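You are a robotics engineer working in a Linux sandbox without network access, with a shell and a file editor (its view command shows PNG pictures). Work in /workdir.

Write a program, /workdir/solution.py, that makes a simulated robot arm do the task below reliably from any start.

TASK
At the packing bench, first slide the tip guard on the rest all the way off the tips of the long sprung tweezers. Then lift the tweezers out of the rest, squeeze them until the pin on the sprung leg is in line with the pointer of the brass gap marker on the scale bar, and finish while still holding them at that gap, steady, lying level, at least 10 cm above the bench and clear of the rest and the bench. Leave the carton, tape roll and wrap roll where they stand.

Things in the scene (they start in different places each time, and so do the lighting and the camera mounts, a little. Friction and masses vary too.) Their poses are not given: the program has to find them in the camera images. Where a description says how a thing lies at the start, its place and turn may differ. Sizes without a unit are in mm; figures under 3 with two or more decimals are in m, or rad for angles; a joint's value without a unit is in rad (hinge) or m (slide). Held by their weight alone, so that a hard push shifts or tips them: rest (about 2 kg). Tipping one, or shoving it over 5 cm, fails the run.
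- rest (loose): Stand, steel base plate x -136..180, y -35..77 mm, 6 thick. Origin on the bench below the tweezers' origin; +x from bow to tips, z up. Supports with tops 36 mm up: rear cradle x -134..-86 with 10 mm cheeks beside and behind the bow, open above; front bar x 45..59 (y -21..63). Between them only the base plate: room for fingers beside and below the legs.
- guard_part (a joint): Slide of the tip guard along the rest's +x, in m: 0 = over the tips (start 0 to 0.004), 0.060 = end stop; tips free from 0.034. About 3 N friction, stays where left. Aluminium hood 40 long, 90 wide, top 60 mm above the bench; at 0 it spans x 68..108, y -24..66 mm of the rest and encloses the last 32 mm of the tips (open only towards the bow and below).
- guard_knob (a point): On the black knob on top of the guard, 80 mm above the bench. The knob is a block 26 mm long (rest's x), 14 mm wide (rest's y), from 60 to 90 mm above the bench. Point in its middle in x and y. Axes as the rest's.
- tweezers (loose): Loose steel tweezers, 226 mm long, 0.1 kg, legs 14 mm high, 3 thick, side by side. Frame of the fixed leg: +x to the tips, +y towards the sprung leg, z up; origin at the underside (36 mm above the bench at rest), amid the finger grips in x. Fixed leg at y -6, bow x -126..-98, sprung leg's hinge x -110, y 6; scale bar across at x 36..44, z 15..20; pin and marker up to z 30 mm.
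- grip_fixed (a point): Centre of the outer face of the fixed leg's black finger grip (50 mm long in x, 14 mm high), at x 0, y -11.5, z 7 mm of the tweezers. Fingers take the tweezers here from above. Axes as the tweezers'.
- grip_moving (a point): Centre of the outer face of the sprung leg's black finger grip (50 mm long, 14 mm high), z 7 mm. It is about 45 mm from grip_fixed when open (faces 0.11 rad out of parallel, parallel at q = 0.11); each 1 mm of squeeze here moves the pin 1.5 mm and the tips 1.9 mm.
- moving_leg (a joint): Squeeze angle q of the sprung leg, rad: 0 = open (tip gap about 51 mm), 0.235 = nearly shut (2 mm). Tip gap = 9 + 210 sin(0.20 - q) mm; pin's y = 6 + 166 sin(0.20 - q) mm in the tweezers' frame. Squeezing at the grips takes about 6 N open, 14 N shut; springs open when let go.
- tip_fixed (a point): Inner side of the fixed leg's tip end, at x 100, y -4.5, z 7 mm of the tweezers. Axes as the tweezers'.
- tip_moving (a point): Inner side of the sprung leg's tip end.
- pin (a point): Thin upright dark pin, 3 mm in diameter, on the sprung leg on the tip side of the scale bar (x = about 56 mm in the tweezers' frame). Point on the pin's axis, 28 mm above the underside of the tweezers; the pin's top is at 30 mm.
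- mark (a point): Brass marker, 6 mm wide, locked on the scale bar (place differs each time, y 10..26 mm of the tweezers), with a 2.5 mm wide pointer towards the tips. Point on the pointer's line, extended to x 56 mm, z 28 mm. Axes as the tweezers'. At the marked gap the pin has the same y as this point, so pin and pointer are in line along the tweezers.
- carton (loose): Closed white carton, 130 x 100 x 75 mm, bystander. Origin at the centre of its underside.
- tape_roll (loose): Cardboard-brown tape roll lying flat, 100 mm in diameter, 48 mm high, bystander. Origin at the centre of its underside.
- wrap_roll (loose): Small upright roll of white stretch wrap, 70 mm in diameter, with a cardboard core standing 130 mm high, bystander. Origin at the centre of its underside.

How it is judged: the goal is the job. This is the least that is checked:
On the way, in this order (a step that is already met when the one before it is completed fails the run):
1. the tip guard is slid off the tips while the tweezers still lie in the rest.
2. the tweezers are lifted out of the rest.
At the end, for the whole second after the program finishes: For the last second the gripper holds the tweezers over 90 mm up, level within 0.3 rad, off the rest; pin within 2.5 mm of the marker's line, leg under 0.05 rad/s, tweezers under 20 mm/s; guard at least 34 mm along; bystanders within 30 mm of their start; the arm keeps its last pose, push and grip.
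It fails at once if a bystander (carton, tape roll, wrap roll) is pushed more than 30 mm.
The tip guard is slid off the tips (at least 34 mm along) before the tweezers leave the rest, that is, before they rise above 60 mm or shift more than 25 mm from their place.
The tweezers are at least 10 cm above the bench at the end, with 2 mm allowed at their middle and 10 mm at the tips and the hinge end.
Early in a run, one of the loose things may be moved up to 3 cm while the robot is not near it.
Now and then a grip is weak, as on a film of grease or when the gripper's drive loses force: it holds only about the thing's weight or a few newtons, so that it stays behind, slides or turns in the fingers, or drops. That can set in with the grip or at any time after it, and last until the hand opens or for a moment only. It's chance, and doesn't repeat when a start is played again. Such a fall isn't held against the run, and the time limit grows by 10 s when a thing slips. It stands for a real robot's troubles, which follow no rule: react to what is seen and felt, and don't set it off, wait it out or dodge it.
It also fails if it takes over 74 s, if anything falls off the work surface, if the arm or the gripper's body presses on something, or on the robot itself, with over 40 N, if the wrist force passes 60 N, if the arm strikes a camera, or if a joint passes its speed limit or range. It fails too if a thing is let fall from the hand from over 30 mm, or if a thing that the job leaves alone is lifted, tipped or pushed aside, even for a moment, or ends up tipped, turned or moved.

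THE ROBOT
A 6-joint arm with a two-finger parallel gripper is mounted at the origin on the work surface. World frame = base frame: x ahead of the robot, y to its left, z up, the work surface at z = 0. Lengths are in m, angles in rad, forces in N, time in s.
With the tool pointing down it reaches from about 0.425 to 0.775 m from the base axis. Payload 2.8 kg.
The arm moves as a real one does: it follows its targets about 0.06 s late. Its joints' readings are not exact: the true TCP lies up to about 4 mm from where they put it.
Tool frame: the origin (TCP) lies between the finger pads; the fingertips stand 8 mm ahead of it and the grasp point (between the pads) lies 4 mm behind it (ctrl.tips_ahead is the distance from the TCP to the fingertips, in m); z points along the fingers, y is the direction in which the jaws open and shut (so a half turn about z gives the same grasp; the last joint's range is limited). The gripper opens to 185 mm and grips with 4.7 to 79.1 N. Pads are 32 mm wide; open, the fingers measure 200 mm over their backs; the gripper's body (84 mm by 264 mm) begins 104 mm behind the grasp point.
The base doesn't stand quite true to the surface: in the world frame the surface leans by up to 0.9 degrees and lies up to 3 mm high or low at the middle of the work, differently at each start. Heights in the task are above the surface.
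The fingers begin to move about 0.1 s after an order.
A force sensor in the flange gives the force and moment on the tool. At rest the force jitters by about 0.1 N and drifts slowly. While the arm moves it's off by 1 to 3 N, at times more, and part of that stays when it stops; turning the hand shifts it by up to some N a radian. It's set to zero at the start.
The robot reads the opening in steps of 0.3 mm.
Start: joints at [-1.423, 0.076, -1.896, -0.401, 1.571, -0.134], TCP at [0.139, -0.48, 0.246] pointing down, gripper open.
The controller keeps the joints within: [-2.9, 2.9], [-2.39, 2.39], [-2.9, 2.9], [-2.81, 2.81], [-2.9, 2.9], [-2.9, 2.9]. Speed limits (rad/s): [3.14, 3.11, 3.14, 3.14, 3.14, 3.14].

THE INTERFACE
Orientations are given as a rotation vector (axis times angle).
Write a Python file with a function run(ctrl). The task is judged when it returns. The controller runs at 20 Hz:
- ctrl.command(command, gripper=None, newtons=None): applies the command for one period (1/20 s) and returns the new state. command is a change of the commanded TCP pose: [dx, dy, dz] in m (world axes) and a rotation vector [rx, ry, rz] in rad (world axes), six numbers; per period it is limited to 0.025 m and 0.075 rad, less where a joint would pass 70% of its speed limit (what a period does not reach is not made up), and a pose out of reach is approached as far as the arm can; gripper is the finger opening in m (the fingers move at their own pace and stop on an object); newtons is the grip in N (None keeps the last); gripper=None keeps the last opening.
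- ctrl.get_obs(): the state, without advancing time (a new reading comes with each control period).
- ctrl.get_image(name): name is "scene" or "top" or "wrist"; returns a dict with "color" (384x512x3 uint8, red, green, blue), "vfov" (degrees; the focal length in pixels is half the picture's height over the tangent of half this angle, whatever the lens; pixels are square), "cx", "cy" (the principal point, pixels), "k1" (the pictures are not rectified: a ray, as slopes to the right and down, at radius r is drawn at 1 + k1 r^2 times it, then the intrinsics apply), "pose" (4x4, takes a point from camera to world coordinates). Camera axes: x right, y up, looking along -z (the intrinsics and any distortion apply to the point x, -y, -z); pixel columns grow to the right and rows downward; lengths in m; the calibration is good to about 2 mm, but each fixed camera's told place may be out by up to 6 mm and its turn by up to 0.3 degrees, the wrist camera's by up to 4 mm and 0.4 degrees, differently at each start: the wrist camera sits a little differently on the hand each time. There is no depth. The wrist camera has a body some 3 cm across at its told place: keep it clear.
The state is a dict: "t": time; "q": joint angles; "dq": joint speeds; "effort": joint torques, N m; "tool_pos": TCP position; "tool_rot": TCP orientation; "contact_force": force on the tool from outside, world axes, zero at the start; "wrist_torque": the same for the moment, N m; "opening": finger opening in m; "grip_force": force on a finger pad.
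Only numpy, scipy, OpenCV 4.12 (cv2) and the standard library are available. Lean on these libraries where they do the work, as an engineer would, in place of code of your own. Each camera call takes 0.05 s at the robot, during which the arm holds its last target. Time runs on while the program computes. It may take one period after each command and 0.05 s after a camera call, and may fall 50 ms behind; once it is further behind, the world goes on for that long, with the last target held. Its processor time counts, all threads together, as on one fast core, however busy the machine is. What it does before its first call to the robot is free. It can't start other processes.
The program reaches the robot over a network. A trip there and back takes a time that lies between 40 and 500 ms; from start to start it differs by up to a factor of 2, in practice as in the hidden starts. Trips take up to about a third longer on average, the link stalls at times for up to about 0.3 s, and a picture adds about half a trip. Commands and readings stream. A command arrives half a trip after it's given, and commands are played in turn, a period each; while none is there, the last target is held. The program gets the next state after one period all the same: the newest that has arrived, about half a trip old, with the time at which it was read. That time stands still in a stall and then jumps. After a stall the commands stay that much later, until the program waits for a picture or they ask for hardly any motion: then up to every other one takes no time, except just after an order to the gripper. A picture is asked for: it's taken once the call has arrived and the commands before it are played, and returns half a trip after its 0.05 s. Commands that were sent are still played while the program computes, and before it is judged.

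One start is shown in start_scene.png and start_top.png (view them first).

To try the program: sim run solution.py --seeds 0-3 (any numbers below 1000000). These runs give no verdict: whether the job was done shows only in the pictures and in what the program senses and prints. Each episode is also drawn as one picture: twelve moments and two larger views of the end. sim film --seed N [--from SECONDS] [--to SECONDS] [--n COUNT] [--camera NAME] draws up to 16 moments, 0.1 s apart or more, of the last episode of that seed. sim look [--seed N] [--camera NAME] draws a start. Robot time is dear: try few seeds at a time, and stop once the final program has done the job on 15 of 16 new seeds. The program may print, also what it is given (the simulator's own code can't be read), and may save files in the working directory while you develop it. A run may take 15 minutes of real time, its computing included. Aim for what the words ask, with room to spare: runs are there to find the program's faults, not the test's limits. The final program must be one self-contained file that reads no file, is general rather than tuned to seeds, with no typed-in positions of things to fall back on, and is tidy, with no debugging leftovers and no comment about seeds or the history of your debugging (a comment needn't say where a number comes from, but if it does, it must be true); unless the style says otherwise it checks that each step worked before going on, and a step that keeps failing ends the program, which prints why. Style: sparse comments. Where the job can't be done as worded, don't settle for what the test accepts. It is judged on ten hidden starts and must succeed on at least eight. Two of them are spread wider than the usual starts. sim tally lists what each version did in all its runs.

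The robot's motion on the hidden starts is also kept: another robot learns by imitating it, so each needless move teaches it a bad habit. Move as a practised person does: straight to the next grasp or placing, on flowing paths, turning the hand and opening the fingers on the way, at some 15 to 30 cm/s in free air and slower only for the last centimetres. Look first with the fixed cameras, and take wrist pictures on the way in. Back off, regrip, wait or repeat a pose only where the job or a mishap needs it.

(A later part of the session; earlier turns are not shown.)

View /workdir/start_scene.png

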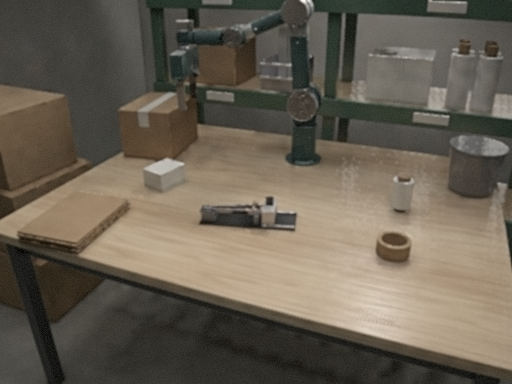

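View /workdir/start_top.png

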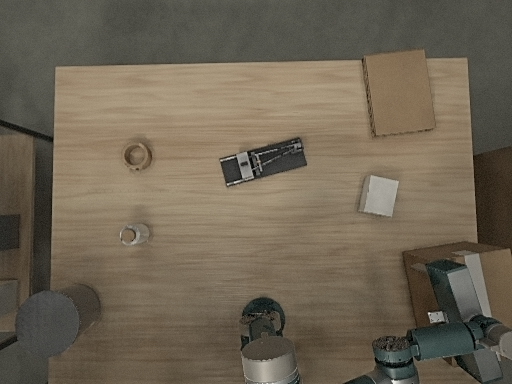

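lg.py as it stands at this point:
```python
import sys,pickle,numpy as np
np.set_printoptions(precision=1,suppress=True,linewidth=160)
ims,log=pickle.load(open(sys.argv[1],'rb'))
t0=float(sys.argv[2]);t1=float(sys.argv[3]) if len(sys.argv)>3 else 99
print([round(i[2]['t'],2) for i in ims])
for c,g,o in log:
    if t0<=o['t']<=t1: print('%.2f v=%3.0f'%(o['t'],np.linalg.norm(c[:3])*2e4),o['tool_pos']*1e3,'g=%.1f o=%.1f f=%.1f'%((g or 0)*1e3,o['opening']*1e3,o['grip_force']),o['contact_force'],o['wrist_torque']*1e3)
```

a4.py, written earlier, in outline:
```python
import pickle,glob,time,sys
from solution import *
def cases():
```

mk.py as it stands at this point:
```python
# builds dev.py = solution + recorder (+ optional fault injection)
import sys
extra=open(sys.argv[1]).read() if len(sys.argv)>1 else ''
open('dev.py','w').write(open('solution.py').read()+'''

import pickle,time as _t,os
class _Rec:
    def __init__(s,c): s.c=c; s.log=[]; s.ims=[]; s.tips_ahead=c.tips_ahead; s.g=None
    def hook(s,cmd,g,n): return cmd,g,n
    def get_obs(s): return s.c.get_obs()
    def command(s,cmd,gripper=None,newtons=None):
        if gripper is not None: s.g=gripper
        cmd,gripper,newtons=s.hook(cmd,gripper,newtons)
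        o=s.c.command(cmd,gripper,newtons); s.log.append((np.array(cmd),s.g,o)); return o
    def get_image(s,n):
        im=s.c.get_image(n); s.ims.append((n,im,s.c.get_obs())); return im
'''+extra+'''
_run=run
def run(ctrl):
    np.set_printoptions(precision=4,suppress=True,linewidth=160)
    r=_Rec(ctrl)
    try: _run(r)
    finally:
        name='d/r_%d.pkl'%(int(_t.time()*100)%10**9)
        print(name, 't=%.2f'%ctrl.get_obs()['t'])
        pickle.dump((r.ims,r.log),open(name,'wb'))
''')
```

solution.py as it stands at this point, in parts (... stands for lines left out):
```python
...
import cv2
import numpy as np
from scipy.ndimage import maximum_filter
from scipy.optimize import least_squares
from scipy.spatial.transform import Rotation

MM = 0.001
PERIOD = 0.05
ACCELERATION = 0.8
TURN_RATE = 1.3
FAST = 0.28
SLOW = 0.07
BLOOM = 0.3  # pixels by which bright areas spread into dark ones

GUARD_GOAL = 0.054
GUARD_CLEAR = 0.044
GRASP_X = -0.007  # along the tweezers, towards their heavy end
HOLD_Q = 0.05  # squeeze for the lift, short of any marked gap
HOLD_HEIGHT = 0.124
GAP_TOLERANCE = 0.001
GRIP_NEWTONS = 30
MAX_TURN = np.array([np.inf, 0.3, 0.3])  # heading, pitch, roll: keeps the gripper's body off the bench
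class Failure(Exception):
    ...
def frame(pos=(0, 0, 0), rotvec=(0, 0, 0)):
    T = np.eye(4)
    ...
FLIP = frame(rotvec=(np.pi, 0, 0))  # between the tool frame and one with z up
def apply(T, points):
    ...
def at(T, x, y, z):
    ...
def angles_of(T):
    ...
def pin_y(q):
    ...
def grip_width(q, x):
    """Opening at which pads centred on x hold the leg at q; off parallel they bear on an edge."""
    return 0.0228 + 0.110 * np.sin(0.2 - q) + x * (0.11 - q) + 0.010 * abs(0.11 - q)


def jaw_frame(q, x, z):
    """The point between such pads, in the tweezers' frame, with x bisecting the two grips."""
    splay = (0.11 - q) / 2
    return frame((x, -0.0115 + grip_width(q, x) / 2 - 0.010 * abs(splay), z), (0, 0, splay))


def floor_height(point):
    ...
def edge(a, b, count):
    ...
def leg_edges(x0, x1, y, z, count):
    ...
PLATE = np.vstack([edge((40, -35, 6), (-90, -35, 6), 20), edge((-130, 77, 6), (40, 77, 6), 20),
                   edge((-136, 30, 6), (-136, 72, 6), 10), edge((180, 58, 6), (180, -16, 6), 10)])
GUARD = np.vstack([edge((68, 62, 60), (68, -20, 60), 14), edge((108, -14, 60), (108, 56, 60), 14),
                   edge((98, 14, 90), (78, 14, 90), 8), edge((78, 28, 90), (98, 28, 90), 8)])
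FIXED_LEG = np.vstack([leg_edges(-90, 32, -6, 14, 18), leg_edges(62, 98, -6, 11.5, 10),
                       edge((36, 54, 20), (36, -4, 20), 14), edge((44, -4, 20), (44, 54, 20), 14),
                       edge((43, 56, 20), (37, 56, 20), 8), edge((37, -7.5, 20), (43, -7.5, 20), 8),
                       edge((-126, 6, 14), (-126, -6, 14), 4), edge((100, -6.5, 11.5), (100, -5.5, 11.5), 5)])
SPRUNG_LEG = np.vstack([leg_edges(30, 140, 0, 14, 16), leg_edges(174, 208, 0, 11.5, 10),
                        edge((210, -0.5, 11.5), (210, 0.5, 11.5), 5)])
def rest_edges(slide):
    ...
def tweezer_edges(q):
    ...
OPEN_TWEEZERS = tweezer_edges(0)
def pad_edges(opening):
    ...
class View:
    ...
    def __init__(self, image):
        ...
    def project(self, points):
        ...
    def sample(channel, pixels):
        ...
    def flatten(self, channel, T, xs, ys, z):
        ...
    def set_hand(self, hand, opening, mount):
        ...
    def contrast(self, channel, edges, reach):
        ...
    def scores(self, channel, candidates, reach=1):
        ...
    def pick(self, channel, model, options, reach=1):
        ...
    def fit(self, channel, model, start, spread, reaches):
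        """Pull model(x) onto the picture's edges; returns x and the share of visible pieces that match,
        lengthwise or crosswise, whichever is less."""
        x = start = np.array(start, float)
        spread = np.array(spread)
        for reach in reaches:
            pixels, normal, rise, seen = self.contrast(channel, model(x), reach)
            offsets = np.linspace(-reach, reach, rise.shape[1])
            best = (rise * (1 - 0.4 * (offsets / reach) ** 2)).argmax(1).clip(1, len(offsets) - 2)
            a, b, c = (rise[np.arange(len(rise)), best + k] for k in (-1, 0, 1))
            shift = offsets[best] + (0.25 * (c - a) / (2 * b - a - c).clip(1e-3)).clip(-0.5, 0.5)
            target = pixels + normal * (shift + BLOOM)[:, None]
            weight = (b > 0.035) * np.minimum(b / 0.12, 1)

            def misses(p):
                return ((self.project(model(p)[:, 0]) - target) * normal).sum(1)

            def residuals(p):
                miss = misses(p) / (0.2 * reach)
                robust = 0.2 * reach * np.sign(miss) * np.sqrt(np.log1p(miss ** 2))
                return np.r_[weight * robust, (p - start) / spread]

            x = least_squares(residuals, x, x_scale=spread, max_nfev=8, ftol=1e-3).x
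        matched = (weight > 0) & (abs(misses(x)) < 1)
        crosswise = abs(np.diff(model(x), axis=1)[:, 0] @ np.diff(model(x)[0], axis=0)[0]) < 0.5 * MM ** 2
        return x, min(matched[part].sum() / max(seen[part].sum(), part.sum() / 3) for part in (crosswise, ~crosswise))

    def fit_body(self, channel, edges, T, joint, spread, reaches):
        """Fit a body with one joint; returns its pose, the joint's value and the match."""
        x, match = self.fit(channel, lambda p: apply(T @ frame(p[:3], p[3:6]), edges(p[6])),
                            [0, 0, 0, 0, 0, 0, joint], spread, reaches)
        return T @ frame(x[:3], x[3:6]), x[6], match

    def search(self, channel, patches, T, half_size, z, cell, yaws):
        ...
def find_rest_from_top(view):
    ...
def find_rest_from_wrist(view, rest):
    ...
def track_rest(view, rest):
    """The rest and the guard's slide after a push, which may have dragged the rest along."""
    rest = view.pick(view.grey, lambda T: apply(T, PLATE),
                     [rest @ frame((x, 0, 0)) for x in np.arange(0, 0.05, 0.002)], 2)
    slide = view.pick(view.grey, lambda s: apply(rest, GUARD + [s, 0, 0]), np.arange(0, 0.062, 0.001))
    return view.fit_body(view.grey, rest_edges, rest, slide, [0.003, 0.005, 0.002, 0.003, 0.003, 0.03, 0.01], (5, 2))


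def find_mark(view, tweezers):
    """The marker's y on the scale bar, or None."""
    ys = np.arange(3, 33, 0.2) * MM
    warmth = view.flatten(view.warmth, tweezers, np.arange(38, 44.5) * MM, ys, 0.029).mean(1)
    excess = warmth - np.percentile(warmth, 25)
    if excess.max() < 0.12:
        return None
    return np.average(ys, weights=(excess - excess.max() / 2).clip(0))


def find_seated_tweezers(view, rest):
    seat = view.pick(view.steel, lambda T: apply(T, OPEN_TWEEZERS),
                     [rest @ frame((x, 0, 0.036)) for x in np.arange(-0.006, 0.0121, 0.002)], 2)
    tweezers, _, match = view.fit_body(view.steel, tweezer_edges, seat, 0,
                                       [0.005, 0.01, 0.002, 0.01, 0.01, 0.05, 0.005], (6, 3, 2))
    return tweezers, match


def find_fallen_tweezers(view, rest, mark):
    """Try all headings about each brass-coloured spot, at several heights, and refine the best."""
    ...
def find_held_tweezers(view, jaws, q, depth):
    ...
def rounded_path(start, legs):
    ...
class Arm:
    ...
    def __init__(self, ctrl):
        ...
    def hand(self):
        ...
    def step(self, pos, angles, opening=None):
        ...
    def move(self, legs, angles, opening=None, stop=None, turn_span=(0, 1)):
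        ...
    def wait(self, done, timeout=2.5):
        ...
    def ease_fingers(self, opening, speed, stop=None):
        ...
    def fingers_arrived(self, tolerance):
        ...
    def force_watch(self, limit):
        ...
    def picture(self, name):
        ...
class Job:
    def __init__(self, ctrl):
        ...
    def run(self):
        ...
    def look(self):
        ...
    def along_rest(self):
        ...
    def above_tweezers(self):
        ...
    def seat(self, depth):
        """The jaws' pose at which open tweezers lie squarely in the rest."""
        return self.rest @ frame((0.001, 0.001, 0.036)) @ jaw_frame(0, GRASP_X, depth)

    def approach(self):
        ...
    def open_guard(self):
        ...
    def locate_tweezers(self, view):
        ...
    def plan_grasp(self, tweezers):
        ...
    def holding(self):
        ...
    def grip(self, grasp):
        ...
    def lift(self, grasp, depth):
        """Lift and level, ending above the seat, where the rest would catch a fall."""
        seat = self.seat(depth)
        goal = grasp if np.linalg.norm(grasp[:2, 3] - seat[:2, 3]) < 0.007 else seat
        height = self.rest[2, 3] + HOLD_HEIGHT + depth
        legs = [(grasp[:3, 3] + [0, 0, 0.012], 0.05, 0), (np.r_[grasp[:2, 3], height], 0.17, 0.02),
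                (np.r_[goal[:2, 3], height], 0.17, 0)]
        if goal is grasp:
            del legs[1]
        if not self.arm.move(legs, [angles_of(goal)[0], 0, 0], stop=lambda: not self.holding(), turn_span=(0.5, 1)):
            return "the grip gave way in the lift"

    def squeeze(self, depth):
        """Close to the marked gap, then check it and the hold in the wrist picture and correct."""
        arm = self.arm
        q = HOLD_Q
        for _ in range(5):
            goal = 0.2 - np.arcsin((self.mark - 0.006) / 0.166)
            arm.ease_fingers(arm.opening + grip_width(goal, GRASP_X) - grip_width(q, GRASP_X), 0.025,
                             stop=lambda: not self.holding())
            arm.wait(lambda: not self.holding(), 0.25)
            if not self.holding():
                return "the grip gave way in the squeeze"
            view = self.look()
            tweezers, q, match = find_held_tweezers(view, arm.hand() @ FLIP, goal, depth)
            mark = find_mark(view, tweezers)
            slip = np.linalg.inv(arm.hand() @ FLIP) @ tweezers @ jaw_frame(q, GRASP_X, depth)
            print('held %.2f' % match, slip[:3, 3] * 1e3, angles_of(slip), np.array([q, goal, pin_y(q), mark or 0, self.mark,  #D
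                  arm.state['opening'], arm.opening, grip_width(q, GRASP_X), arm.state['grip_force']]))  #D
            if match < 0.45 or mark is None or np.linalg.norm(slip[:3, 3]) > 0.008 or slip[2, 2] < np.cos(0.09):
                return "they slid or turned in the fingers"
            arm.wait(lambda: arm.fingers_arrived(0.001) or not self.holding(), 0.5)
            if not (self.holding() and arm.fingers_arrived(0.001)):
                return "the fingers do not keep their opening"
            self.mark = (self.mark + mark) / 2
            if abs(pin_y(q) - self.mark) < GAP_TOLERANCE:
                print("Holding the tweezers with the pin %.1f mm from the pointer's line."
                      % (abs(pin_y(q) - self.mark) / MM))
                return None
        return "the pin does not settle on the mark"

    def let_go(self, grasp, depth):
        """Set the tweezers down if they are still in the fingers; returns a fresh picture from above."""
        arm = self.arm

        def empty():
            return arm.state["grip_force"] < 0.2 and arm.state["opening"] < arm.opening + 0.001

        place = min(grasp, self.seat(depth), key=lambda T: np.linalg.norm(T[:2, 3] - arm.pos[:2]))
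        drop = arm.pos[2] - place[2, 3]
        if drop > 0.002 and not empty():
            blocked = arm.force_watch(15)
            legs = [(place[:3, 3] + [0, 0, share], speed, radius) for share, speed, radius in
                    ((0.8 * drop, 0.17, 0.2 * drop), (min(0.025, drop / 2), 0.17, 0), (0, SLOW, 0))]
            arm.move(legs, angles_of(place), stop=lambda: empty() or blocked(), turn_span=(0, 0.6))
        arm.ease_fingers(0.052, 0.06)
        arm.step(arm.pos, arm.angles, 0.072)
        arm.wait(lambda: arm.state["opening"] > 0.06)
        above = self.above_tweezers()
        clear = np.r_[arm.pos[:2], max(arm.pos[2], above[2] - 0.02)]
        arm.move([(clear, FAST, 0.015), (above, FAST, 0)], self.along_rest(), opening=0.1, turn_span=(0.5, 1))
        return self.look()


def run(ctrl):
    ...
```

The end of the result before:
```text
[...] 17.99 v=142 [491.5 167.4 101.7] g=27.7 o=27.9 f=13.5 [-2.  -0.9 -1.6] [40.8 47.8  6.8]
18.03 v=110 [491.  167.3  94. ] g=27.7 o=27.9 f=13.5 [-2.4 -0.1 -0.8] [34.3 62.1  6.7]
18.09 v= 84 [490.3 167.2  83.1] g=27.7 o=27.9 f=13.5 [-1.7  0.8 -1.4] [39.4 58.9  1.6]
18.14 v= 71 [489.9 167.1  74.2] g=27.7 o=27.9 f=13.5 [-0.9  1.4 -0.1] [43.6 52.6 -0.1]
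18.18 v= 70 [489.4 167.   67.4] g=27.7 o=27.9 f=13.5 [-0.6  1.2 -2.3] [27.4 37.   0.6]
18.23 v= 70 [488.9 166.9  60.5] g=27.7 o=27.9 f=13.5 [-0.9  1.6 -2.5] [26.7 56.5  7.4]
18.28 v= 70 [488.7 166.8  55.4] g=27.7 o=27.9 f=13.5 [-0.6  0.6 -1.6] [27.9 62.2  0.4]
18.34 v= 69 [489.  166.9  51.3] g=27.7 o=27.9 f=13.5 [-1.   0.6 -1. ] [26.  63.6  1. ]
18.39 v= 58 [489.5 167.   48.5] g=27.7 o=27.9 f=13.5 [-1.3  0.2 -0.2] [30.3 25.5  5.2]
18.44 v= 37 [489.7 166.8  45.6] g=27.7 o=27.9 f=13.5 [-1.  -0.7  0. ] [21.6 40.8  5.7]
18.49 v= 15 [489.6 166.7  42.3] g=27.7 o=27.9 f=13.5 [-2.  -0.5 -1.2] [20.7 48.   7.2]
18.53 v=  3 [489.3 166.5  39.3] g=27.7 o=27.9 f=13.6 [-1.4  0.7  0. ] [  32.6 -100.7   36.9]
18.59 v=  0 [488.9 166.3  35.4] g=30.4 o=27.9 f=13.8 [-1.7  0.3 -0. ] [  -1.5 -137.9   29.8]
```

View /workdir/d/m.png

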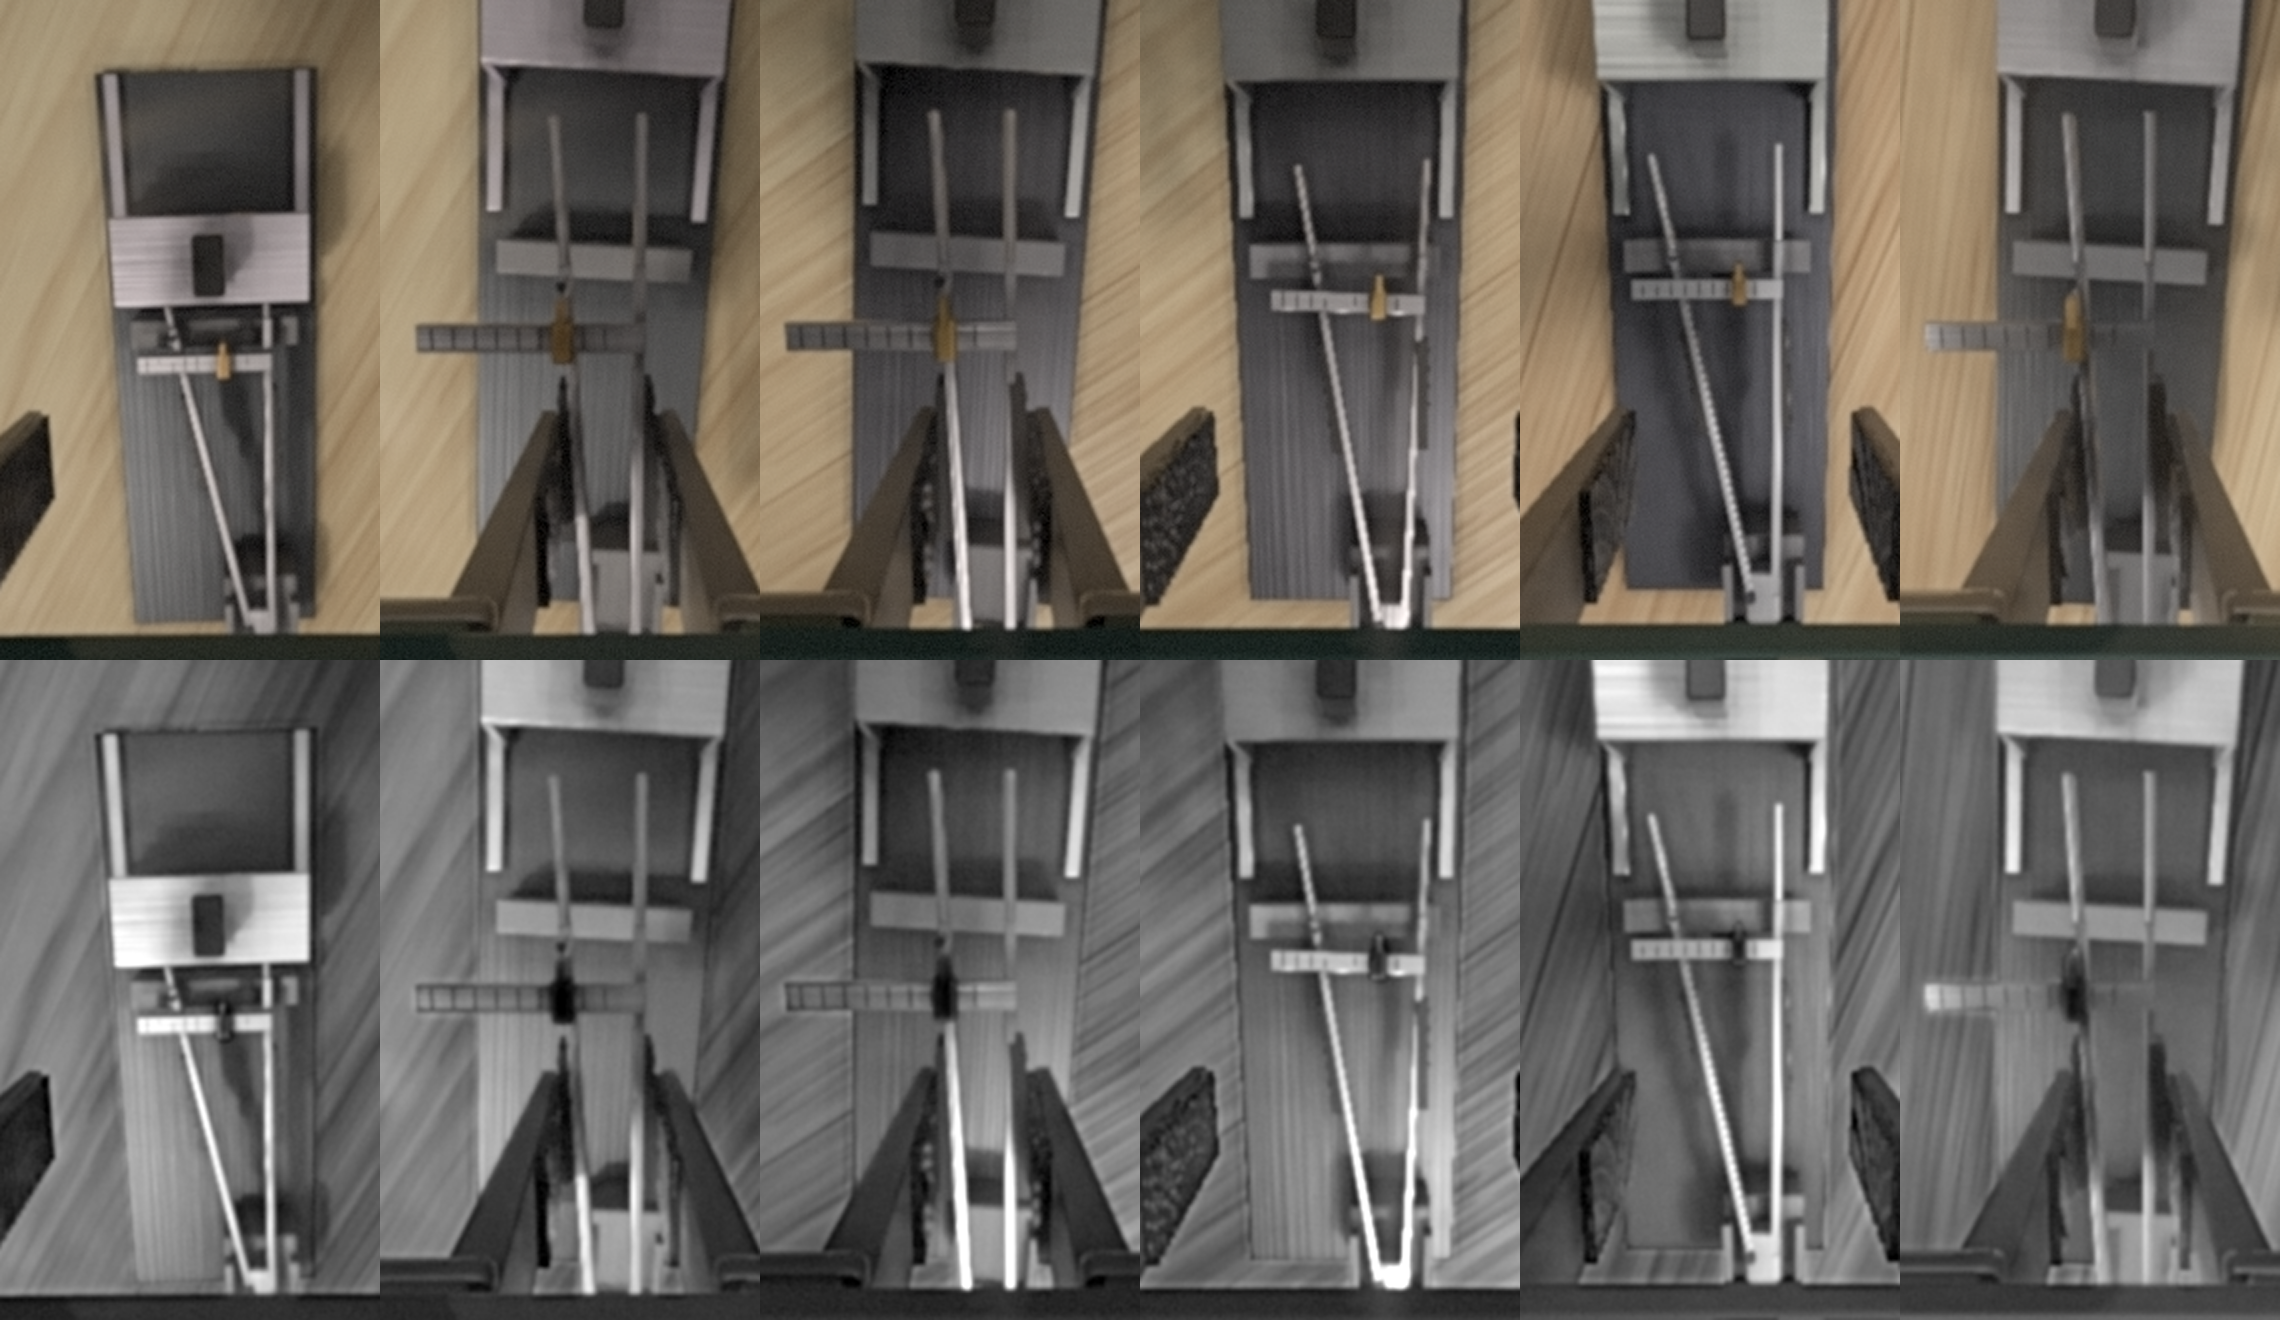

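```bash
cd /workdir; python3 lg.py d/r_921456390.pkl 18.5 19.7; python3 - <<'E'
s=open('solution.py').read()
def rep(a,b):
    global s
    assert s.count(a)==1,a
    s=s.replace(a,b)
def between(a,b,new):
    global s
    i=s.index(a);j=s.index(b,i);s=s[:i]+new+s[j:]
between("        matched = (weight","    def fit_body","        return x, np.sum((weight > 0) & (abs(misses(x)) < 1)) / max(seen.sum(), len(seen) / 2)\n\n")
rep(''' that match,
        lengthwise or crosswise, whichever is less."""''',' that match."""')
between("def find_mark","def find_seated",'''def find_mark(view, tweezers):
    """The marker's y on the scale bar, or None if it is not where this pose puts the bar."""
    def centre(profile, axis):
        excess = profile - np.percentile(profile, 20)
        return np.average(axis, weights=(excess - excess.max() / 2).clip(1e-9)), excess.max()

    xs, ys = np.arange(20, 64, 0.25) * MM, np.arange(3, 33, 0.25) * MM
    warmth = view.flatten(view.warmth, tweezers, xs, ys, 0.029)
    y, strength = centre(warmth[:, abs(xs - 0.041) < 0.003].mean(1), ys)
    x, _ = centre(warmth[abs(ys - y) < 0.0025].mean(0), xs)
    view.dbg = x, strength  #D
    return y if strength > 0.12 and abs(x - MARKER_X) < 0.0025 else None


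''')
rep("BLOOM = 0.3","MARKER_X = 0.0415  # middle of the brass, with its pointer\nBLOOM = 0.3")
open('solution.py','w').write(s)
E
cat > a6.py <<'E'
from a4 import *
for f,k,v,hand,o in cases():
    if o['grip_force']<5 or f<'d/r_9214': continue
    qs=np.linspace(0,.23,500);q=qs[abs(grip_width(qs,GRASP_X)+.0003-o['opening']).argmin()]
    s=''
    for dx,dz,p in ((0,0,0),(0,0,.08),(0,0,-.08),(0,0,.15),(0,0,-.15),(0,0,.3),(0,0,-.3),(0,10,0),(0,-10,0),(0,10,.15),(0,10,.3),(0,16,.0),(6,0,0)):
        jaws=hand@FLIP@frame((dx*MM,0,dz*MM),(0,p,0))
        T,q2,ma=find_held_tweezers(v,jaws,q,-.001); mk=find_mark(v,T)
        slip=np.linalg.inv(jaws)@T@jaw_frame(q2,GRASP_X,-.001)
        bad=ma<.35 or mk is None or np.linalg.norm(slip[:3,3])>.008 or slip[2,2]<np.cos(.09)
        if not s: s='%s %d m=%.2f x=%.1f str=%.2f '%(f[-9:-4],k,ma,v.dbg[0]*1e3,v.dbg[1])+str(slip[:3,3]*1e3)+str(angles_of(slip))+' err %.1f '%((pin_y(q2)-(mk or 0))*1e3)+' dq %.3f '%(q2-q)
        s+='X' if bad else '.'
    print(s)
E
python3 a6.py
```

```text
[0.19, 3.91, 6.98, 10.69, 13.7, 17.49, 20.41, 24.47]
18.53 v=  3 [489.3 166.5  39.3] g=27.7 o=27.9 f=13.6 [-1.4  0.7  0. ] [  32.6 -100.7   36.9]
18.59 v=  0 [488.9 166.3  35.4] g=30.4 o=27.9 f=13.8 [-1.7  0.3 -0. ] [  -1.5 -137.9   29.8]
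18.62 v=  0 [489.6 166.5  34.5] g=33.1 o=27.9 f=13.8 [-10.3   1.8  30.2] [  42.2 1724.5  -81.4]
18.68 v=  0 [491.  166.8  34.6] g=35.8 o=27.9 f=14.0 [-9.4  1.5 27.5] [ 149.3 1515.1  -55.8]
18.73 v=  0 [491.2 166.8  34.6] g=38.5 o=27.9 f=13.8 [-8.8  1.2 24.2] [ 177.8 1462.9  -51.1]
18.78 v=  0 [491.2 166.8  34.6] g=41.2 o=27.9 f=13.8 [-8.7  1.2 24.3] [ 190.2 1445.8  -64.3]
18.83 v=  0 [491.4 166.8  34.7] g=43.9 o=29.5 f=10.3 [-2.1  1.1 17.8] [185.3 -97.  -34. ]
18.88 v=  0 [491.4 166.7  34.7] g=46.6 o=31.6 f=8.7 [-0.4 -0.2 14.5] [ -47.9 -447.4   43.2]
18.93 v=  0 [491.3 166.7  34.6] g=49.3 o=33.8 f=8.0 [-0.5 -0.6 13.3] [ -44.5 -320.1    6.5]
18.99 v=  0 [491.3 166.6  34.6] g=52.0 o=37.1 f=6.5 [-0.5 -0.4 11.3] [ -13.  -172.8  -74.9]
19.03 v=  0 [491.3 166.6  34.6] g=72.0 o=39.6 f=6.0 [-0.6 -0.3  9.9] [  -3.5 -104.9  -72.6]
19.08 v=  0 [491.2 166.6  34.5] g=72.0 o=42.1 f=5.3 [-1.   0.1  8.8] [ 24.1 -90.4 -69.7]
19.13 v=  0 [491.2 166.6  34.5] g=72.0 o=44.8 f=4.7 [-1.2  0.   8. ] [ 30.3 -78.1 -49.2]
19.18 v=  0 [490.9 166.6  34.2] g=72.0 o=47.6 f=0.0 [-2.1 -0.2  0.4] [38.7 46.4  7.5]
19.23 v=  0 [490.3 166.5  33.6] g=72.0 o=50.0 f=0.0 [-2.1 -0.2  0.9] [27.  47.8  3.4]
19.28 v=  0 [489.8 166.4  33.1] g=72.0 o=54.3 f=0.0 [-1.6  0.1  1. ] [18.2 40.5 11.7]
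19.34 v=  0 [489.4 166.3  32.7] g=72.0 o=63.5 f=0.0 [-0.9 -0.2  0.3] [23.9 40.2 11.4]
19.38 v= 10 [489.1 166.2  32.4] g=100.0 o=68.5 f=0.0 [-1.3 -0.3  0.4] [18.6 41.  12.2]
19.43 v= 27 [488.8 166.2  32.3] g=100.0 o=70.6 f=0.0 [-1.3 -0.2  0.7] [38.5 30.5 -4.8]
19.48 v= 60 [488.7 166.   32.1] g=100.0 o=71.5 f=0.0 [-1.8 -0.   0.5] [15.3 28.9  4.2]
19.54 v= 97 [488.5 166.   32. ] g=100.0 o=71.8 f=0.0 [-2.  -0.1  0.5] [-3.8 14.8  7. ]
19.59 v=140 [487.9 166.   31.6] g=100.0 o=71.8 f=0.0 [-1.9 -0.1  0.9] [27.3  2.9 -3.6]
19.64 v=180 [486.6 165.9  31. ] g=100.0 o=76.1 f=0.0 [-1.7 -0.  -0.4] [24.2  6.8  3.6]
19.68 v=220 [485.5 165.8  31.4] g=100.0 o=81.0 f=0.0 [-0.9 -0.5 -0.6] [35.8 -4.2 -2.7]
16239 2 m=0.74 x=42.4 str=0.38 [-0.161  0.608 -1.382][-0.013 -0.021 -0.002] err 1.2  dq -0.001 .X.XXXXX.XXXX
16305 2 m=0.91 x=42.3 str=0.39 [-0.699  0.099  2.382][-0.01   0.012  0.   ] err 0.2  dq 0.005 ...XXXX.XXXXX
16320 2 m=0.76 x=42.7 str=0.41 [0.036 0.015 0.088][-0.009 -0.019 -0.001] err 0.2  dq 0.002 .X.XXXXXXXXXX
21673 3 m=0.90 x=42.2 str=0.37 [-0.906  0.018  2.575][-0.018  0.02   0.003] err 1.3  dq -0.003 ..XXXXX.XXXXX
21673 4 m=0.89 x=42.0 str=0.38 [-1.288  0.003  3.116][-0.017  0.027  0.002] err 0.5  dq -0.004 ..XXXXX.XXXXX
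21673 6 m=0.87 x=42.2 str=0.38 [-1.435 -0.202  1.285][-0.019  0.021  0.   ] err 1.2  dq -0.003 ...XXXX.XXXXX
24158 3 m=0.70 x=42.4 str=0.39 [-0.466 -0.185  1.72 ][-0.023 -0.014 -0.001] err 0.3  dq 0.001 ...XXXX.XXXXX
24158 5 m=0.31 x=43.1 str=0.40 [ 1.796 -1.426 -4.453][-0.029  0.093  0.   ] err 14.3  dq -0.004 XXX.X.XXX..XX
25566 3 m=0.83 x=42.2 str=0.40 [-0.526 -0.433  2.068][-0.024  0.004 -0.001] err -0.5  dq 0.002 ...XXXX.XXXXX
47884 3 m=0.92 x=42.2 str=0.38 [-1.175  0.156  1.15 ][-0.022  0.02  -0.   ] err 0.8  dq -0.003 ..XXXXX.XXXXX
49800 3 m=0.73 x=42.3 str=0.39 [-0.684 -0.433 -0.096][-0.027  0.006  0.001] err 0.3  dq -0.000 ...XXXXXXXXXX
52679 2 m=0.77 x=41.9 str=0.36 [-1.108 -0.156 -0.465][-0.021 -0.004 -0.   ] err 0.0  dq 0.001 ...XXXX..XXXX
52679 4 m=0.77 x=42.0 str=0.35 [-1.137 -0.259  0.231][-0.02  -0.001 -0.   ] err 0.0  dq 0.001 ...XXXX..XXXX
52679 6 m=0.82 x=42.0 str=0.36 [-0.88  -0.216 -1.126][-0.019 -0.01  -0.002] err -0.2  dq 0.002 ...XXXXX.XXXX
54799 2 m=0.77 x=42.5 str=0.40 [-0.372 -0.159 -1.234][-0.021  0.001  0.001] err 0.9  dq -0.004 ...XXXXX.XXXX
54841 2 m=0.62 x=39.6 str=0.37 [-0.437 -0.027 -1.469][-0.021  0.027 -0.001] err 0.1  dq -0.005 ...XXXX...XXX
54853 2 m=0.71 x=41.1 str=0.41 [-2.     0.11  -2.086][-0.013  0.039 -0.002] err 0.6  dq -0.002 ..X.XXXX..X.X
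56015 2 m=0.57 x=43.3 str=0.33 [-0.918  0.538  0.726][-0.018  0.002 -0.001] err -0.4  dq 0.002 ...XXXXXX.XXX
56040 2 m=0.78 x=42.0 str=0.38 [ 0.027 -0.572 -0.64 ][-0.028 -0.019 -0.001] err 0.1  dq 0.001 ...XXXX..XXXX
56066 2 m=0.87 x=42.6 str=0.43 [-0.698  0.44  -1.077][-0.022 -0.002 -0.002] err 0.9  dq -0.006 ...XXXXX..XXX
56390 2 m=0.67 x=41.7 str=0.38 [-1.465  0.161 -0.309][-0.019 -0.001 -0.001] err 0.8  dq -0.003 ...XXXX..XXXX
56390 4 m=0.70 x=40.5 str=0.38 [-1.667  0.184 -2.636][-0.022  0.01  -0.002] err 0.9  dq -0.005 ...XXXX..XXXX
56390 6 m=0.70 x=41.8 str=0.38 [-1.514  0.042 -2.537][-0.023 -0.029 -0.001] err 1.1  dq -0.005 ...XXXX..XXXX
57359 2 m=0.77 x=42.6 str=0.39 [-0.678 -0.235 -0.418][-0.023 -0.003  0.   ] err -0.1  dq 0.000 ...XXXXXX.XXX
```

```bash
cd /workdir; python3 - <<'E'
s=open('solution.py').read()
def rep(a,b):
    global s
    assert s.count(a)==1,a
    s=s.replace(a,b)
def between(a,b,new):
    global s
    i=s.index(a);j=s.index(b,i);s=s[:i]+new+s[j:]
rep("0.010 * abs(0.11 - q)","0.005 * abs(0.11 - q)")
rep('''    splay = (0.11 - q) / 2
    return frame((x, -0.0115 + grip_width(q, x) / 2 - 0.010 * abs(splay), z), (0, 0, splay))''','''    return frame((x, -0.0115 + grip_width(q, x) / 2, z), (0, 0, (0.11 - q) / 2))''')
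rep("frame((0.001, 0.001, 0.036))","frame((0.004, 0.001, 0.036))")
rep('''        """The jaws' pose at which open tweezers lie squarely in the rest."""''','''        """The jaws' pose at which open tweezers lie in the rest, clear of its rear cheek."""''')
between("        place = min(grasp","        arm.ease_fingers(0.052",'''        seat = self.seat(depth)
        place = seat if np.linalg.norm(seat[:2, 3] - arm.pos[:2]) < 0.015 else grasp
        end = place[:3, 3] + [0, 0, 0.004]  # the opening fingers let them down the last bit
        drop = arm.pos[2] - end[2]
        if drop > 0.003 and not empty():
            blocked = arm.force_watch(12)
            legs = [(end + [0, 0, 0.7 * drop], 0.17, 0.2 * drop), (end + [0, 0, min(0.02, drop / 3)], 0.17, 0),
                    (end, SLOW, 0)]
            arm.move(legs, angles_of(place), opening=grip_width(HOLD_Q, GRASP_X),
                     stop=lambda: empty() or blocked(), turn_span=(0, 0.6))
''')
rep("np.linalg.norm(grasp[:2, 3] - seat[:2, 3]) < 0.007","np.linalg.norm(grasp[:2, 3] - seat[:2, 3]) < 0.011")
rep("if match < 0.45 or","if match < 0.35 or")
open('solution.py','w').write(s)
E
cat > a7.py <<'E'
from a4 import *
import matplotlib
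E
cat > a7.py <<'E'
from a4 import *
out=[]
for f,k,v,hand,o in cases():
    if o['grip_force']<5 or f<'d/r_9214': continue
    qs=np.linspace(0,.23,500);q=qs[abs(grip_width(qs,GRASP_X)+.0003-o['opening']).argmin()]
    T,q2,ma=find_held_tweezers(v,hand@FLIP,q,-.001); y=find_mark(v,T) or .015
    xs=np.arange(26,60,2)*MM
    w=v.flatten(v.warmth,T,xs,y+np.arange(-2,2.1)*MM,.029).mean(0)
    print(f[-9:-4],k,' '.join('%2d'%(a*100) for a in w))
E
python3 a7.py
```

```text
16239 2  6  6  5  5 17 34 38 39 39 39 35 33 30 21  8  6  6
16305 2  4  4  3  3 15 33 39 39 39 38 35 31 28 20  8  4  3
16320 2  3  2  1  3 22 35 38 38 39 38 35 34 32 25  9  4  4
21673 3  7  6  5  5 14 33 38 39 39 38 36 32 28 16  7  8  6
21673 4  7  6  6  6 15 34 38 39 39 37 35 31 28 16  7  6  5
21673 6  7  6  6  6 16 33 39 39 40 39 36 32 29 18  8  8  7
24158 3  3  3  1  1 16 32 38 38 38 38 36 31 28 21  7  5  6
24158 5  6  6  7 10 10 13 13 14 14  8  6  6  6 10 14 15 15
25566 3  2  1  0  0  8 31 38 38 38 38 34 28 25 16  5  2  1
47884 3  7  7  6  5 14 33 38 39 41 39 34 31 29 17  7  6  5
49800 3  3  2  1  1 16 32 38 38 38 38 36 31 28 20  6  4  4
52679 2  6  6  6  6 21 33 35 36 36 35 32 29 27 20 11  8  7
52679 4  7  6  6  5 19 33 35 36 36 34 33 30 27 20  8  6  6
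52679 6  7  8  6  5 19 33 36 36 36 36 33 29 27 21 11  8  6
54799 2  2  2  2  3 19 33 36 35 38 36 34 31 30 21  5  3  2
54841 2  4  4  3  7 30 38 38 39 38 34 25 23 16  7  5  4  5
54853 2  3  1  0  1 17 33 38 38 39 35 31 25 19  9  3  3  1
56015 2  4  4  3  2  6 24 34 34 34 35 33 29 28 23 10  4  2
56040 2  4  4  3  2 11 33 38 38 38 38 35 28 25 18  6  5  5
56066 2  3  3  3  3 22 34 37 39 38 37 35 36 32 22  5  3  3
56390 2  4  4  4  3  9 29 37 38 38 38 35 26 22 14  5  3  3
56390 4  4  4  3  5 22 35 37 37 37 36 28 23 19  9  4  5  5
56390 6  4  4  4  3  9 29 37 37 37 37 35 26 21 15  6  3  3
57359 2  4  3  3  3 18 34 39 39 39 38 37 34 31 22 10  7  3
```

```bash
cd /workdir; python3 - <<'E'
s=open('solution.py').read()
def between(a,b,new):
    global s
    i=s.index(a);j=s.index(b,i);s=s[:i]+new+s[j:]
between("def find_mark","def find_seated",'''def find_mark(view, tweezers):
    """The marker's y on the scale bar, or None if it is not where this pose puts the bar."""
    xs, ys = np.arange(26, 56, 0.25) * MM, np.arange(3, 33, 0.25) * MM
    warmth = view.flatten(view.warmth, tweezers, xs, ys, 0.029)
    across = warmth[:, abs(xs - 0.041) < 0.003].mean(1)
    threshold = (across.max() + np.percentile(across, 20)) / 2
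    if across.max() < threshold + 0.06:
        return None
    y = np.average(ys, weights=(across - threshold).clip(0))
    along = warmth[abs(ys - y) < 0.0025].mean(0)
    rise = xs[np.argmax((along[1:] > threshold) & (along[:-1] <= threshold))]
    view.dbg = rise, across.max()  #D
    return y if abs(rise - MARKER_BACK) < 0.003 else None


''')
s=s.replace("MARKER_X = 0.0415  # middle of the brass, with its pointer\n","MARKER_BACK = 0.034  # x of the marker's end towards the bow\n")
open('solution.py','w').write(s)
E
python3 a6.py; python3 mk.py; sim run dev.py --seeds 200-209 | grep -v drawn
```

```text
16239 2 m=0.74 x=34.5 str=0.43 [-0.156  0.717 -1.472][-0.013 -0.021 -0.003] err 1.2  dq 0.002 .X.XXXXX.XXXX
16305 2 m=0.91 x=34.5 str=0.42 [-0.706  0.138  2.51 ][-0.01   0.013  0.   ] err 0.2  dq 0.005 ...XXXX.XXXXX
16320 2 m=0.77 x=34.0 str=0.45 [0.036 0.084 0.145][-0.009 -0.019 -0.001] err 0.2  dq 0.004 .X.XXXX.XXXXX
21673 3 m=0.90 x=34.8 str=0.44 [-0.91   0.137  2.555][-0.018  0.02   0.003] err 1.3  dq -0.000 ..XXXXX.XXXXX
21673 4 m=0.89 x=34.8 str=0.44 [-1.269  0.141  3.049][-0.017  0.026  0.002] err 0.5  dq -0.001 ..XXXXX.XXXXX
21673 6 m=0.87 x=34.8 str=0.44 [-1.44  -0.076  1.272][-0.019  0.021  0.001] err 1.2  dq 0.000 ..XXXXX.XXXXX
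24158 3 m=0.69 x=34.5 str=0.42 [-0.455 -0.161  1.678][-0.023 -0.014 -0.002] err 0.3  dq 0.002 ...XXXX.XXXXX
24158 5 m=0.31 x=40.8 str=0.25 [-3.187 -1.697 -4.173][-0.027  0.03  -0.002] err 17.4  dq 0.004 XXX.X.XXX..X.
25566 3 m=0.83 x=35.0 str=0.42 [-0.526 -0.374  2.081][-0.024  0.004 -0.001] err -0.5  dq 0.003 ...XXXX.XXXXX
47884 3 m=0.92 x=34.8 str=0.44 [-1.177  0.287  1.095][-0.022  0.02  -0.   ] err 0.8  dq -0.000 ..XXXXXXXXXXX
49800 3 m=0.73 x=34.5 str=0.43 [-0.687 -0.381 -0.122][-0.027  0.006  0.001] err 0.4  dq 0.000 ...XXXXXXXXXX
52679 2 m=0.76 x=34.0 str=0.41 [-1.106 -0.08  -0.525][-0.021 -0.004  0.   ] err 0.0  dq 0.003 ...XXXX..XXXX
52679 4 m=0.75 x=34.2 str=0.41 [-1.127 -0.201  0.145][-0.02  -0.002 -0.   ] err 0.0  dq 0.002 ...XXXX..XXXX
52679 6 m=0.83 x=34.2 str=0.42 [-0.869 -0.146 -1.2  ][-0.019 -0.011 -0.002] err -0.1  dq 0.003 ...XXXXX.XXXX
54799 2 m=0.78 x=34.0 str=0.41 [-0.388 -0.039 -1.189][-0.021  0.001  0.001] err 0.9  dq -0.001 ...XXXXX.XXXX
54841 2 m=0.62 x=33.2 str=0.42 [-0.447  0.059 -1.451][-0.021  0.027 -0.001] err 0.1  dq -0.003 ..XXXXXX..XXX
54853 2 m=0.71 x=34.2 str=0.42 [-2.03   0.255 -1.97 ][-0.013  0.04  -0.002] err 0.7  dq 0.000 ..X.XX....X.X
56015 2 m=0.59 x=35.5 str=0.38 [-0.865  0.658  0.667][-0.018  0.    -0.   ] err -0.4  dq 0.005 ...XXXXXX.XXX
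56040 2 m=0.80 x=35.0 str=0.43 [ 0.036 -0.495 -1.12 ][-0.028 -0.022 -0.001] err 0.1  dq 0.002 ...XXXX..XXXX
56066 2 m=0.87 x=34.0 str=0.45 [-0.685  0.614 -1.151][-0.022 -0.003 -0.002] err 0.9  dq -0.003 ...XXXXX..XXX
56390 2 m=0.68 x=35.2 str=0.42 [-1.5    0.283 -0.136][-0.019 -0.003 -0.001] err 0.8  dq 0.000 ...XXXX..XXXX
56390 4 m=0.70 x=34.0 str=0.42 [-1.661  0.318 -2.598][-0.022  0.011 -0.002] err 0.9  dq -0.003 ...XXXX..XX.X
56390 6 m=0.73 x=35.2 str=0.42 [-1.488  0.157 -2.753][-0.023 -0.031 -0.001] err 1.1  dq -0.002 ...X.XX...XXX
57359 2 m=0.77 x=34.2 str=0.42 [-0.683 -0.189 -0.431][-0.023 -0.003  0.   ] err -0.1  dq 0.001 ...XXXXXX.XXX
seed 200: ran (10.93 s)
  peaks (forces smoothed over 0.04 s; joint_speed as a share of its limit): {'wrist_N': 5.18, 'joint_speed': 0.22}
  printed:
    top 0.9326923076923077 [ 0.6011 -0.1117  0.0001] [ 1.1577 -0.     -0.    ]
    mount [ 0.0404  0.8312 -1.2617] 1.0 rest 0.9565217391304348 [ 0.6071 -0.1034  0.0009] [ 1.1861  0.0011 -0.0055] 0.00043698257633805035
    rest 0.8983050847457628 [ 0.6071 -0.102   0.0008] [ 1.1842  0.0011 -0.0053] 0.05348585663498953
    tw 0.9444444444444444 [-1.3618  0.5507 36.1216] [-0.0035  0.0016 -0.001 ] 0.01576958566459175
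    held 0.53 [-0.2564  0.3685 -2.1345] [-0.0131 -0.0249  0.0007] [ 0.138   0.1411  0.0163  0.0156  0.0158  0.0298  0.0296  0.03   11.4812]
    Holding the tweezers with the pin 0.6 mm from the pointer's line.
    d/r_921469671.pkl t=9.58
seed 201: ran (12.48 s, 0.05 s of it while the program computed)
  peaks (forces smoothed over 0.04 s; joint_speed as a share of its limit): {'wrist_N': 4.95, 'joint_speed': 0.23}
  printed:
    top 0.8942307692307693 [0.6813 0.0497 0.0001] [ 1.7919  0.     -0.    ]
    mount [ 1.0669  0.2719 -1.5272] 0.85 rest 1.0 [ 0.6835  0.0503 -0.0021] [ 1.8041  0.0007 -0.004 ] 0.0035138893668884984
    rest 1.0 [ 0.683   0.0521 -0.0021] [ 1.8028  0.0005 -0.0045] 0.0530451263186227
    tw 0.9629629629629629 [-1.2494  0.6033 35.6782] [-0.0036 -0.0001 -0.0014] 0.024106077599529166
    held 0.55 [-0.4224  0.0923  0.7785] [-0.0161 -0.0176 -0.0005] [0.0996 0.0907 0.0226 0.0243 0.0241 0.035  0.0348 0.0338 9.6661]
    held 0.60 [ 0.4492  0.1088 -3.2583] [-0.0136  0.0232 -0.0016] [0.0835 0.0903 0.0253 0.0253 0.0242 0.0359 0.0358 0.0355 9.3299]
    Holding the tweezers with the pin 0.6 mm from the pointer's line.
    d/r_921469765.pkl t=11.09
seed 202: ran (10.65 s)
  peaks (forces smoothed over 0.04 s; joint_speed as a share of its limit): {'wrist_N': 4.94, 'joint_speed': 0.31}
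  printed:
    top 1.0 [ 0.4755 -0.0357  0.0002] [ 1.6945 -0.     -0.    ]
    mount [ 3.9549  0.3058 -0.1741] 1.0 rest 1.0 [ 0.474  -0.0324 -0.0041] [ 1.7059 -0.0001  0.0002] 0.0020387055947259816
    rest 1.0 [ 0.4732 -0.0301 -0.0041] [1.7059 0.0001 0.0006] 0.052004064221752216
    tw 0.9691358024691358 [-2.0503  0.1852 35.0735] [-0.0003  0.0033 -0.0004] 0.024173761700233765
    held 0.78 [ 0.3606  0.9782 -2.0101] [-0.0108 -0.0162 -0.0017] [0.0944 0.0903 0.0235 0.024  0.0242 0.035  0.0348 0.0344 9.5738]
    Holding the tweezers with the pin 0.6 mm from the pointer's line.
    d/r_921469563.pkl t=9.31
seed 203: ran (11.03 s)
  peaks (forces smoothed over 0.04 s; joint_speed as a share of its limit): {'wrist_N': 4.68, 'joint_speed': 0.29}
  printed:
    top 0.8653846153846154 [0.4926 0.0589 0.0002] [ 1.1235 -0.      0.    ]
    mount [ 2.131  -0.5975 -3.7508] 1.0 rest 0.9340659340659341 [ 0.4958  0.052  -0.0006] [ 1.1424  0.0016 -0.0037] 0.003474469002041155
    rest 0.95 [ 0.4958  0.0531 -0.    ] [ 1.1418  0.002  -0.0035] 0.054077779719586626
    tw 0.9691358024691358 [-1.3341  1.3037 36.278 ] [-0.0033  0.0018  0.0005] 0.023673876028748157
    held 0.91 [-0.6945  0.2016  0.0351] [-0.0153 -0.0007 -0.0009] [0.0986 0.0933 0.0228 0.0236 0.0237 0.0347 0.0345 0.0339 9.6146]
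    Holding the tweezers with the pin 0.8 mm from the pointer's line.
    d/r_921469621.pkl t=9.68
seed 204: ran (11.31 s)
  peaks (forces smoothed over 0.04 s; joint_speed as a share of its limit): {'wrist_N': 4.85, 'joint_speed': 0.25}
  printed:
    top 1.0 [0.5306 0.0798 0.0002] [ 1.3593  0.     -0.    ]
    mount [ 1.6034  0.7242 -0.6572] 1.0 rest 0.9891304347826086 [ 0.527   0.0848 -0.0009] [ 1.3699  0.0025 -0.0005] 0.0035789189390710006
    rest 0.9833333333333333 [ 0.5267  0.0857 -0.0006] [ 1.3693  0.0024 -0.0001] 0.053985732195244496
    tw 0.9629629629629629 [-2.8706 -0.8403 35.5519] [-0.0008  0.0039  0.0003] 0.02269461901122948
    held 0.69 [ 0.637  -0.3269  0.1718] [-0.0175 -0.0135 -0.0018] [0.1046 0.0993 0.0218 0.0222 0.0227 0.0341 0.0338 0.0333 9.9136]
    Holding the tweezers with the pin 0.6 mm from the pointer's line.
    d/r_921470905.pkl t=9.94
seed 205: ran (11.32 s)
  peaks (forces smoothed over 0.04 s; joint_speed as a share of its limit): {'wrist_N': 4.8, 'joint_speed': 0.24}
  printed:
    top 0.9903846153846154 [0.5676 0.0222 0.0002] [ 1.3524 -0.     -0.    ]
    mount [-1.8009  2.2211  1.5125] 1.0 rest 0.9010989010989011 [ 0.568   0.0207 -0.0023] [ 1.3545  0.0012 -0.0038] 0.0017670365371793284
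    rest 1.0 [ 0.5678  0.0216 -0.0021] [ 1.3525  0.0014 -0.0039] 0.05427241913404345
    tw 0.9012345679012346 [-1.1544 -1.0231 35.2761] [-0.0034  0.0007 -0.0007] 0.025904257441801914
    held 0.64 [-0.3239 -0.666   1.1735] [-0.0213  0.0007  0.0004] [0.0817 0.0798 0.0256 0.0256 0.0259 0.0362 0.0359 0.0357 9.1296]
    Holding the tweezers with the pin 0.1 mm from the pointer's line.
    d/r_921470954.pkl t=9.95
seed 206: ran (10.8 s)
  peaks (forces smoothed over 0.04 s; joint_speed as a share of its limit): {'wrist_N': 4.92, 'joint_speed': 0.23}
  printed:
    top 1.0 [ 0.6692 -0.0633  0.0001] [ 1.5273  0.     -0.    ]
    mount [-0.6618 -0.2003 -1.1627] 1.0 rest 0.989010989010989 [ 0.6722 -0.0627 -0.002 ] [ 1.5479  0.0022 -0.0058] 0.003142962799955918
    rest 0.9827586206896551 [ 0.6716 -0.0609 -0.0019] [ 1.5458  0.0021 -0.006 ] 0.05289446136276389
    tw 0.9629629629629629 [-0.1214 -0.0223 35.6839] [-0.0026  0.0022  0.0003] 0.023460420924941296
    held 0.55 [-0.5043  0.0781 -0.4254] [-0.0152 -0.0004 -0.0014] [0.0987 0.0946 0.0228 0.0234 0.0235 0.0347 0.0343 0.0339 9.6825]
    Holding the tweezers with the pin 0.7 mm from the pointer's line.
    d/r_921471107.pkl t=9.45
seed 207: ran (10.54 s, 0.05 s of it while the program computed)
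  peaks (forces smoothed over 0.04 s; joint_speed as a share of its limit): {'wrist_N': 4.62, 'joint_speed': 0.22}
  printed:
    top 0.9230769230769231 [ 0.6118 -0.1235  0.0002] [ 1.2621  0.     -0.    ]
    mount [-2.4564  2.777   0.5993] 1.0 rest 0.8901098901098901 [ 0.6176 -0.1221  0.0012] [1.2695 0.0038 0.0035] 0.003468033521062929
    rest 0.9824561403508771 [ 0.6184 -0.1194  0.0008] [1.2728 0.0039 0.0037] 0.051755736474447374
    tw 0.8950617283950617 [-0.8314 -0.7469 34.6981] [0.0024 0.0043 0.0001] 0.02599533790292086
    held 0.64 [-0.5587 -0.9343  0.8774] [-0.0216  0.0183  0.0017] [0.0864 0.0793 0.0248 0.0256 0.026  0.0362 0.036  0.0352 9.1355]
    Holding the tweezers with the pin 1.0 mm from the pointer's line.
    d/r_921471015.pkl t=9.20
seed 208: ran (10.99 s)
  peaks (forces smoothed over 0.04 s; joint_speed as a share of its limit): {'wrist_N': 5.01, 'joint_speed': 0.25}
  printed:
    top 1.0 [ 0.6323 -0.0921  0.0002] [ 1.5612 -0.     -0.    ]
    mount [-0.7571 -1.5389  1.778 ] 1.0 rest 0.989247311827957 [ 0.6365 -0.087  -0.0025] [1.574  0.0014 0.0001] 0.0003239595936187745
    rest 1.0 [ 0.6362 -0.0862 -0.0016] [1.5749 0.0016 0.0003] 0.05448990839018305
    tw 0.9691358024691358 [-0.1144  1.1545 35.8737] [-0.0045  0.0019 -0.0003] 0.01191888204505793
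    held 0.59 [-0.7845 -0.0276 -0.6809] [-0.0211 -0.0149 -0.0006] [ 0.164   0.1643  0.012   0.0118  0.0119  0.0276  0.0274  0.0274 12.8808]
    Holding the tweezers with the pin 0.1 mm from the pointer's line.
    d/r_921472205.pkl t=9.65
seed 209: ran (11.32 s)
  peaks (forces smoothed over 0.04 s; joint_speed as a share of its limit): {'wrist_N': 4.65, 'joint_speed': 0.19}
  printed:
    top 0.9326923076923077 [0.634  0.0116 0.0001] [ 1.3462 -0.     -0.    ]
    mount [0.8953 0.3078 2.4957] 1.0 rest 0.9680851063829787 [ 0.6342  0.0222 -0.0034] [1.3628 0.0015 0.0041] 0.0009424523391302029
    rest 1.0 [ 0.6337  0.0225 -0.0029] [1.3625 0.0015 0.0047] 0.05444686564749935
    tw 0.9629629629629629 [-1.3501  0.1406 36.2282] [0.0009 0.0029 0.0001] 0.015842893042328998
    held 0.74 [-0.4423  0.0517 -0.2244] [-0.0196 -0.0063 -0.0009] [ 0.1439  0.1407  0.0153  0.0155  0.0158  0.0301  0.0297  0.0294 11.3284]
    Holding the tweezers with the pin 0.4 mm from the pointer's line.
    d/r_921472265.pkl t=9.97
10 run
```

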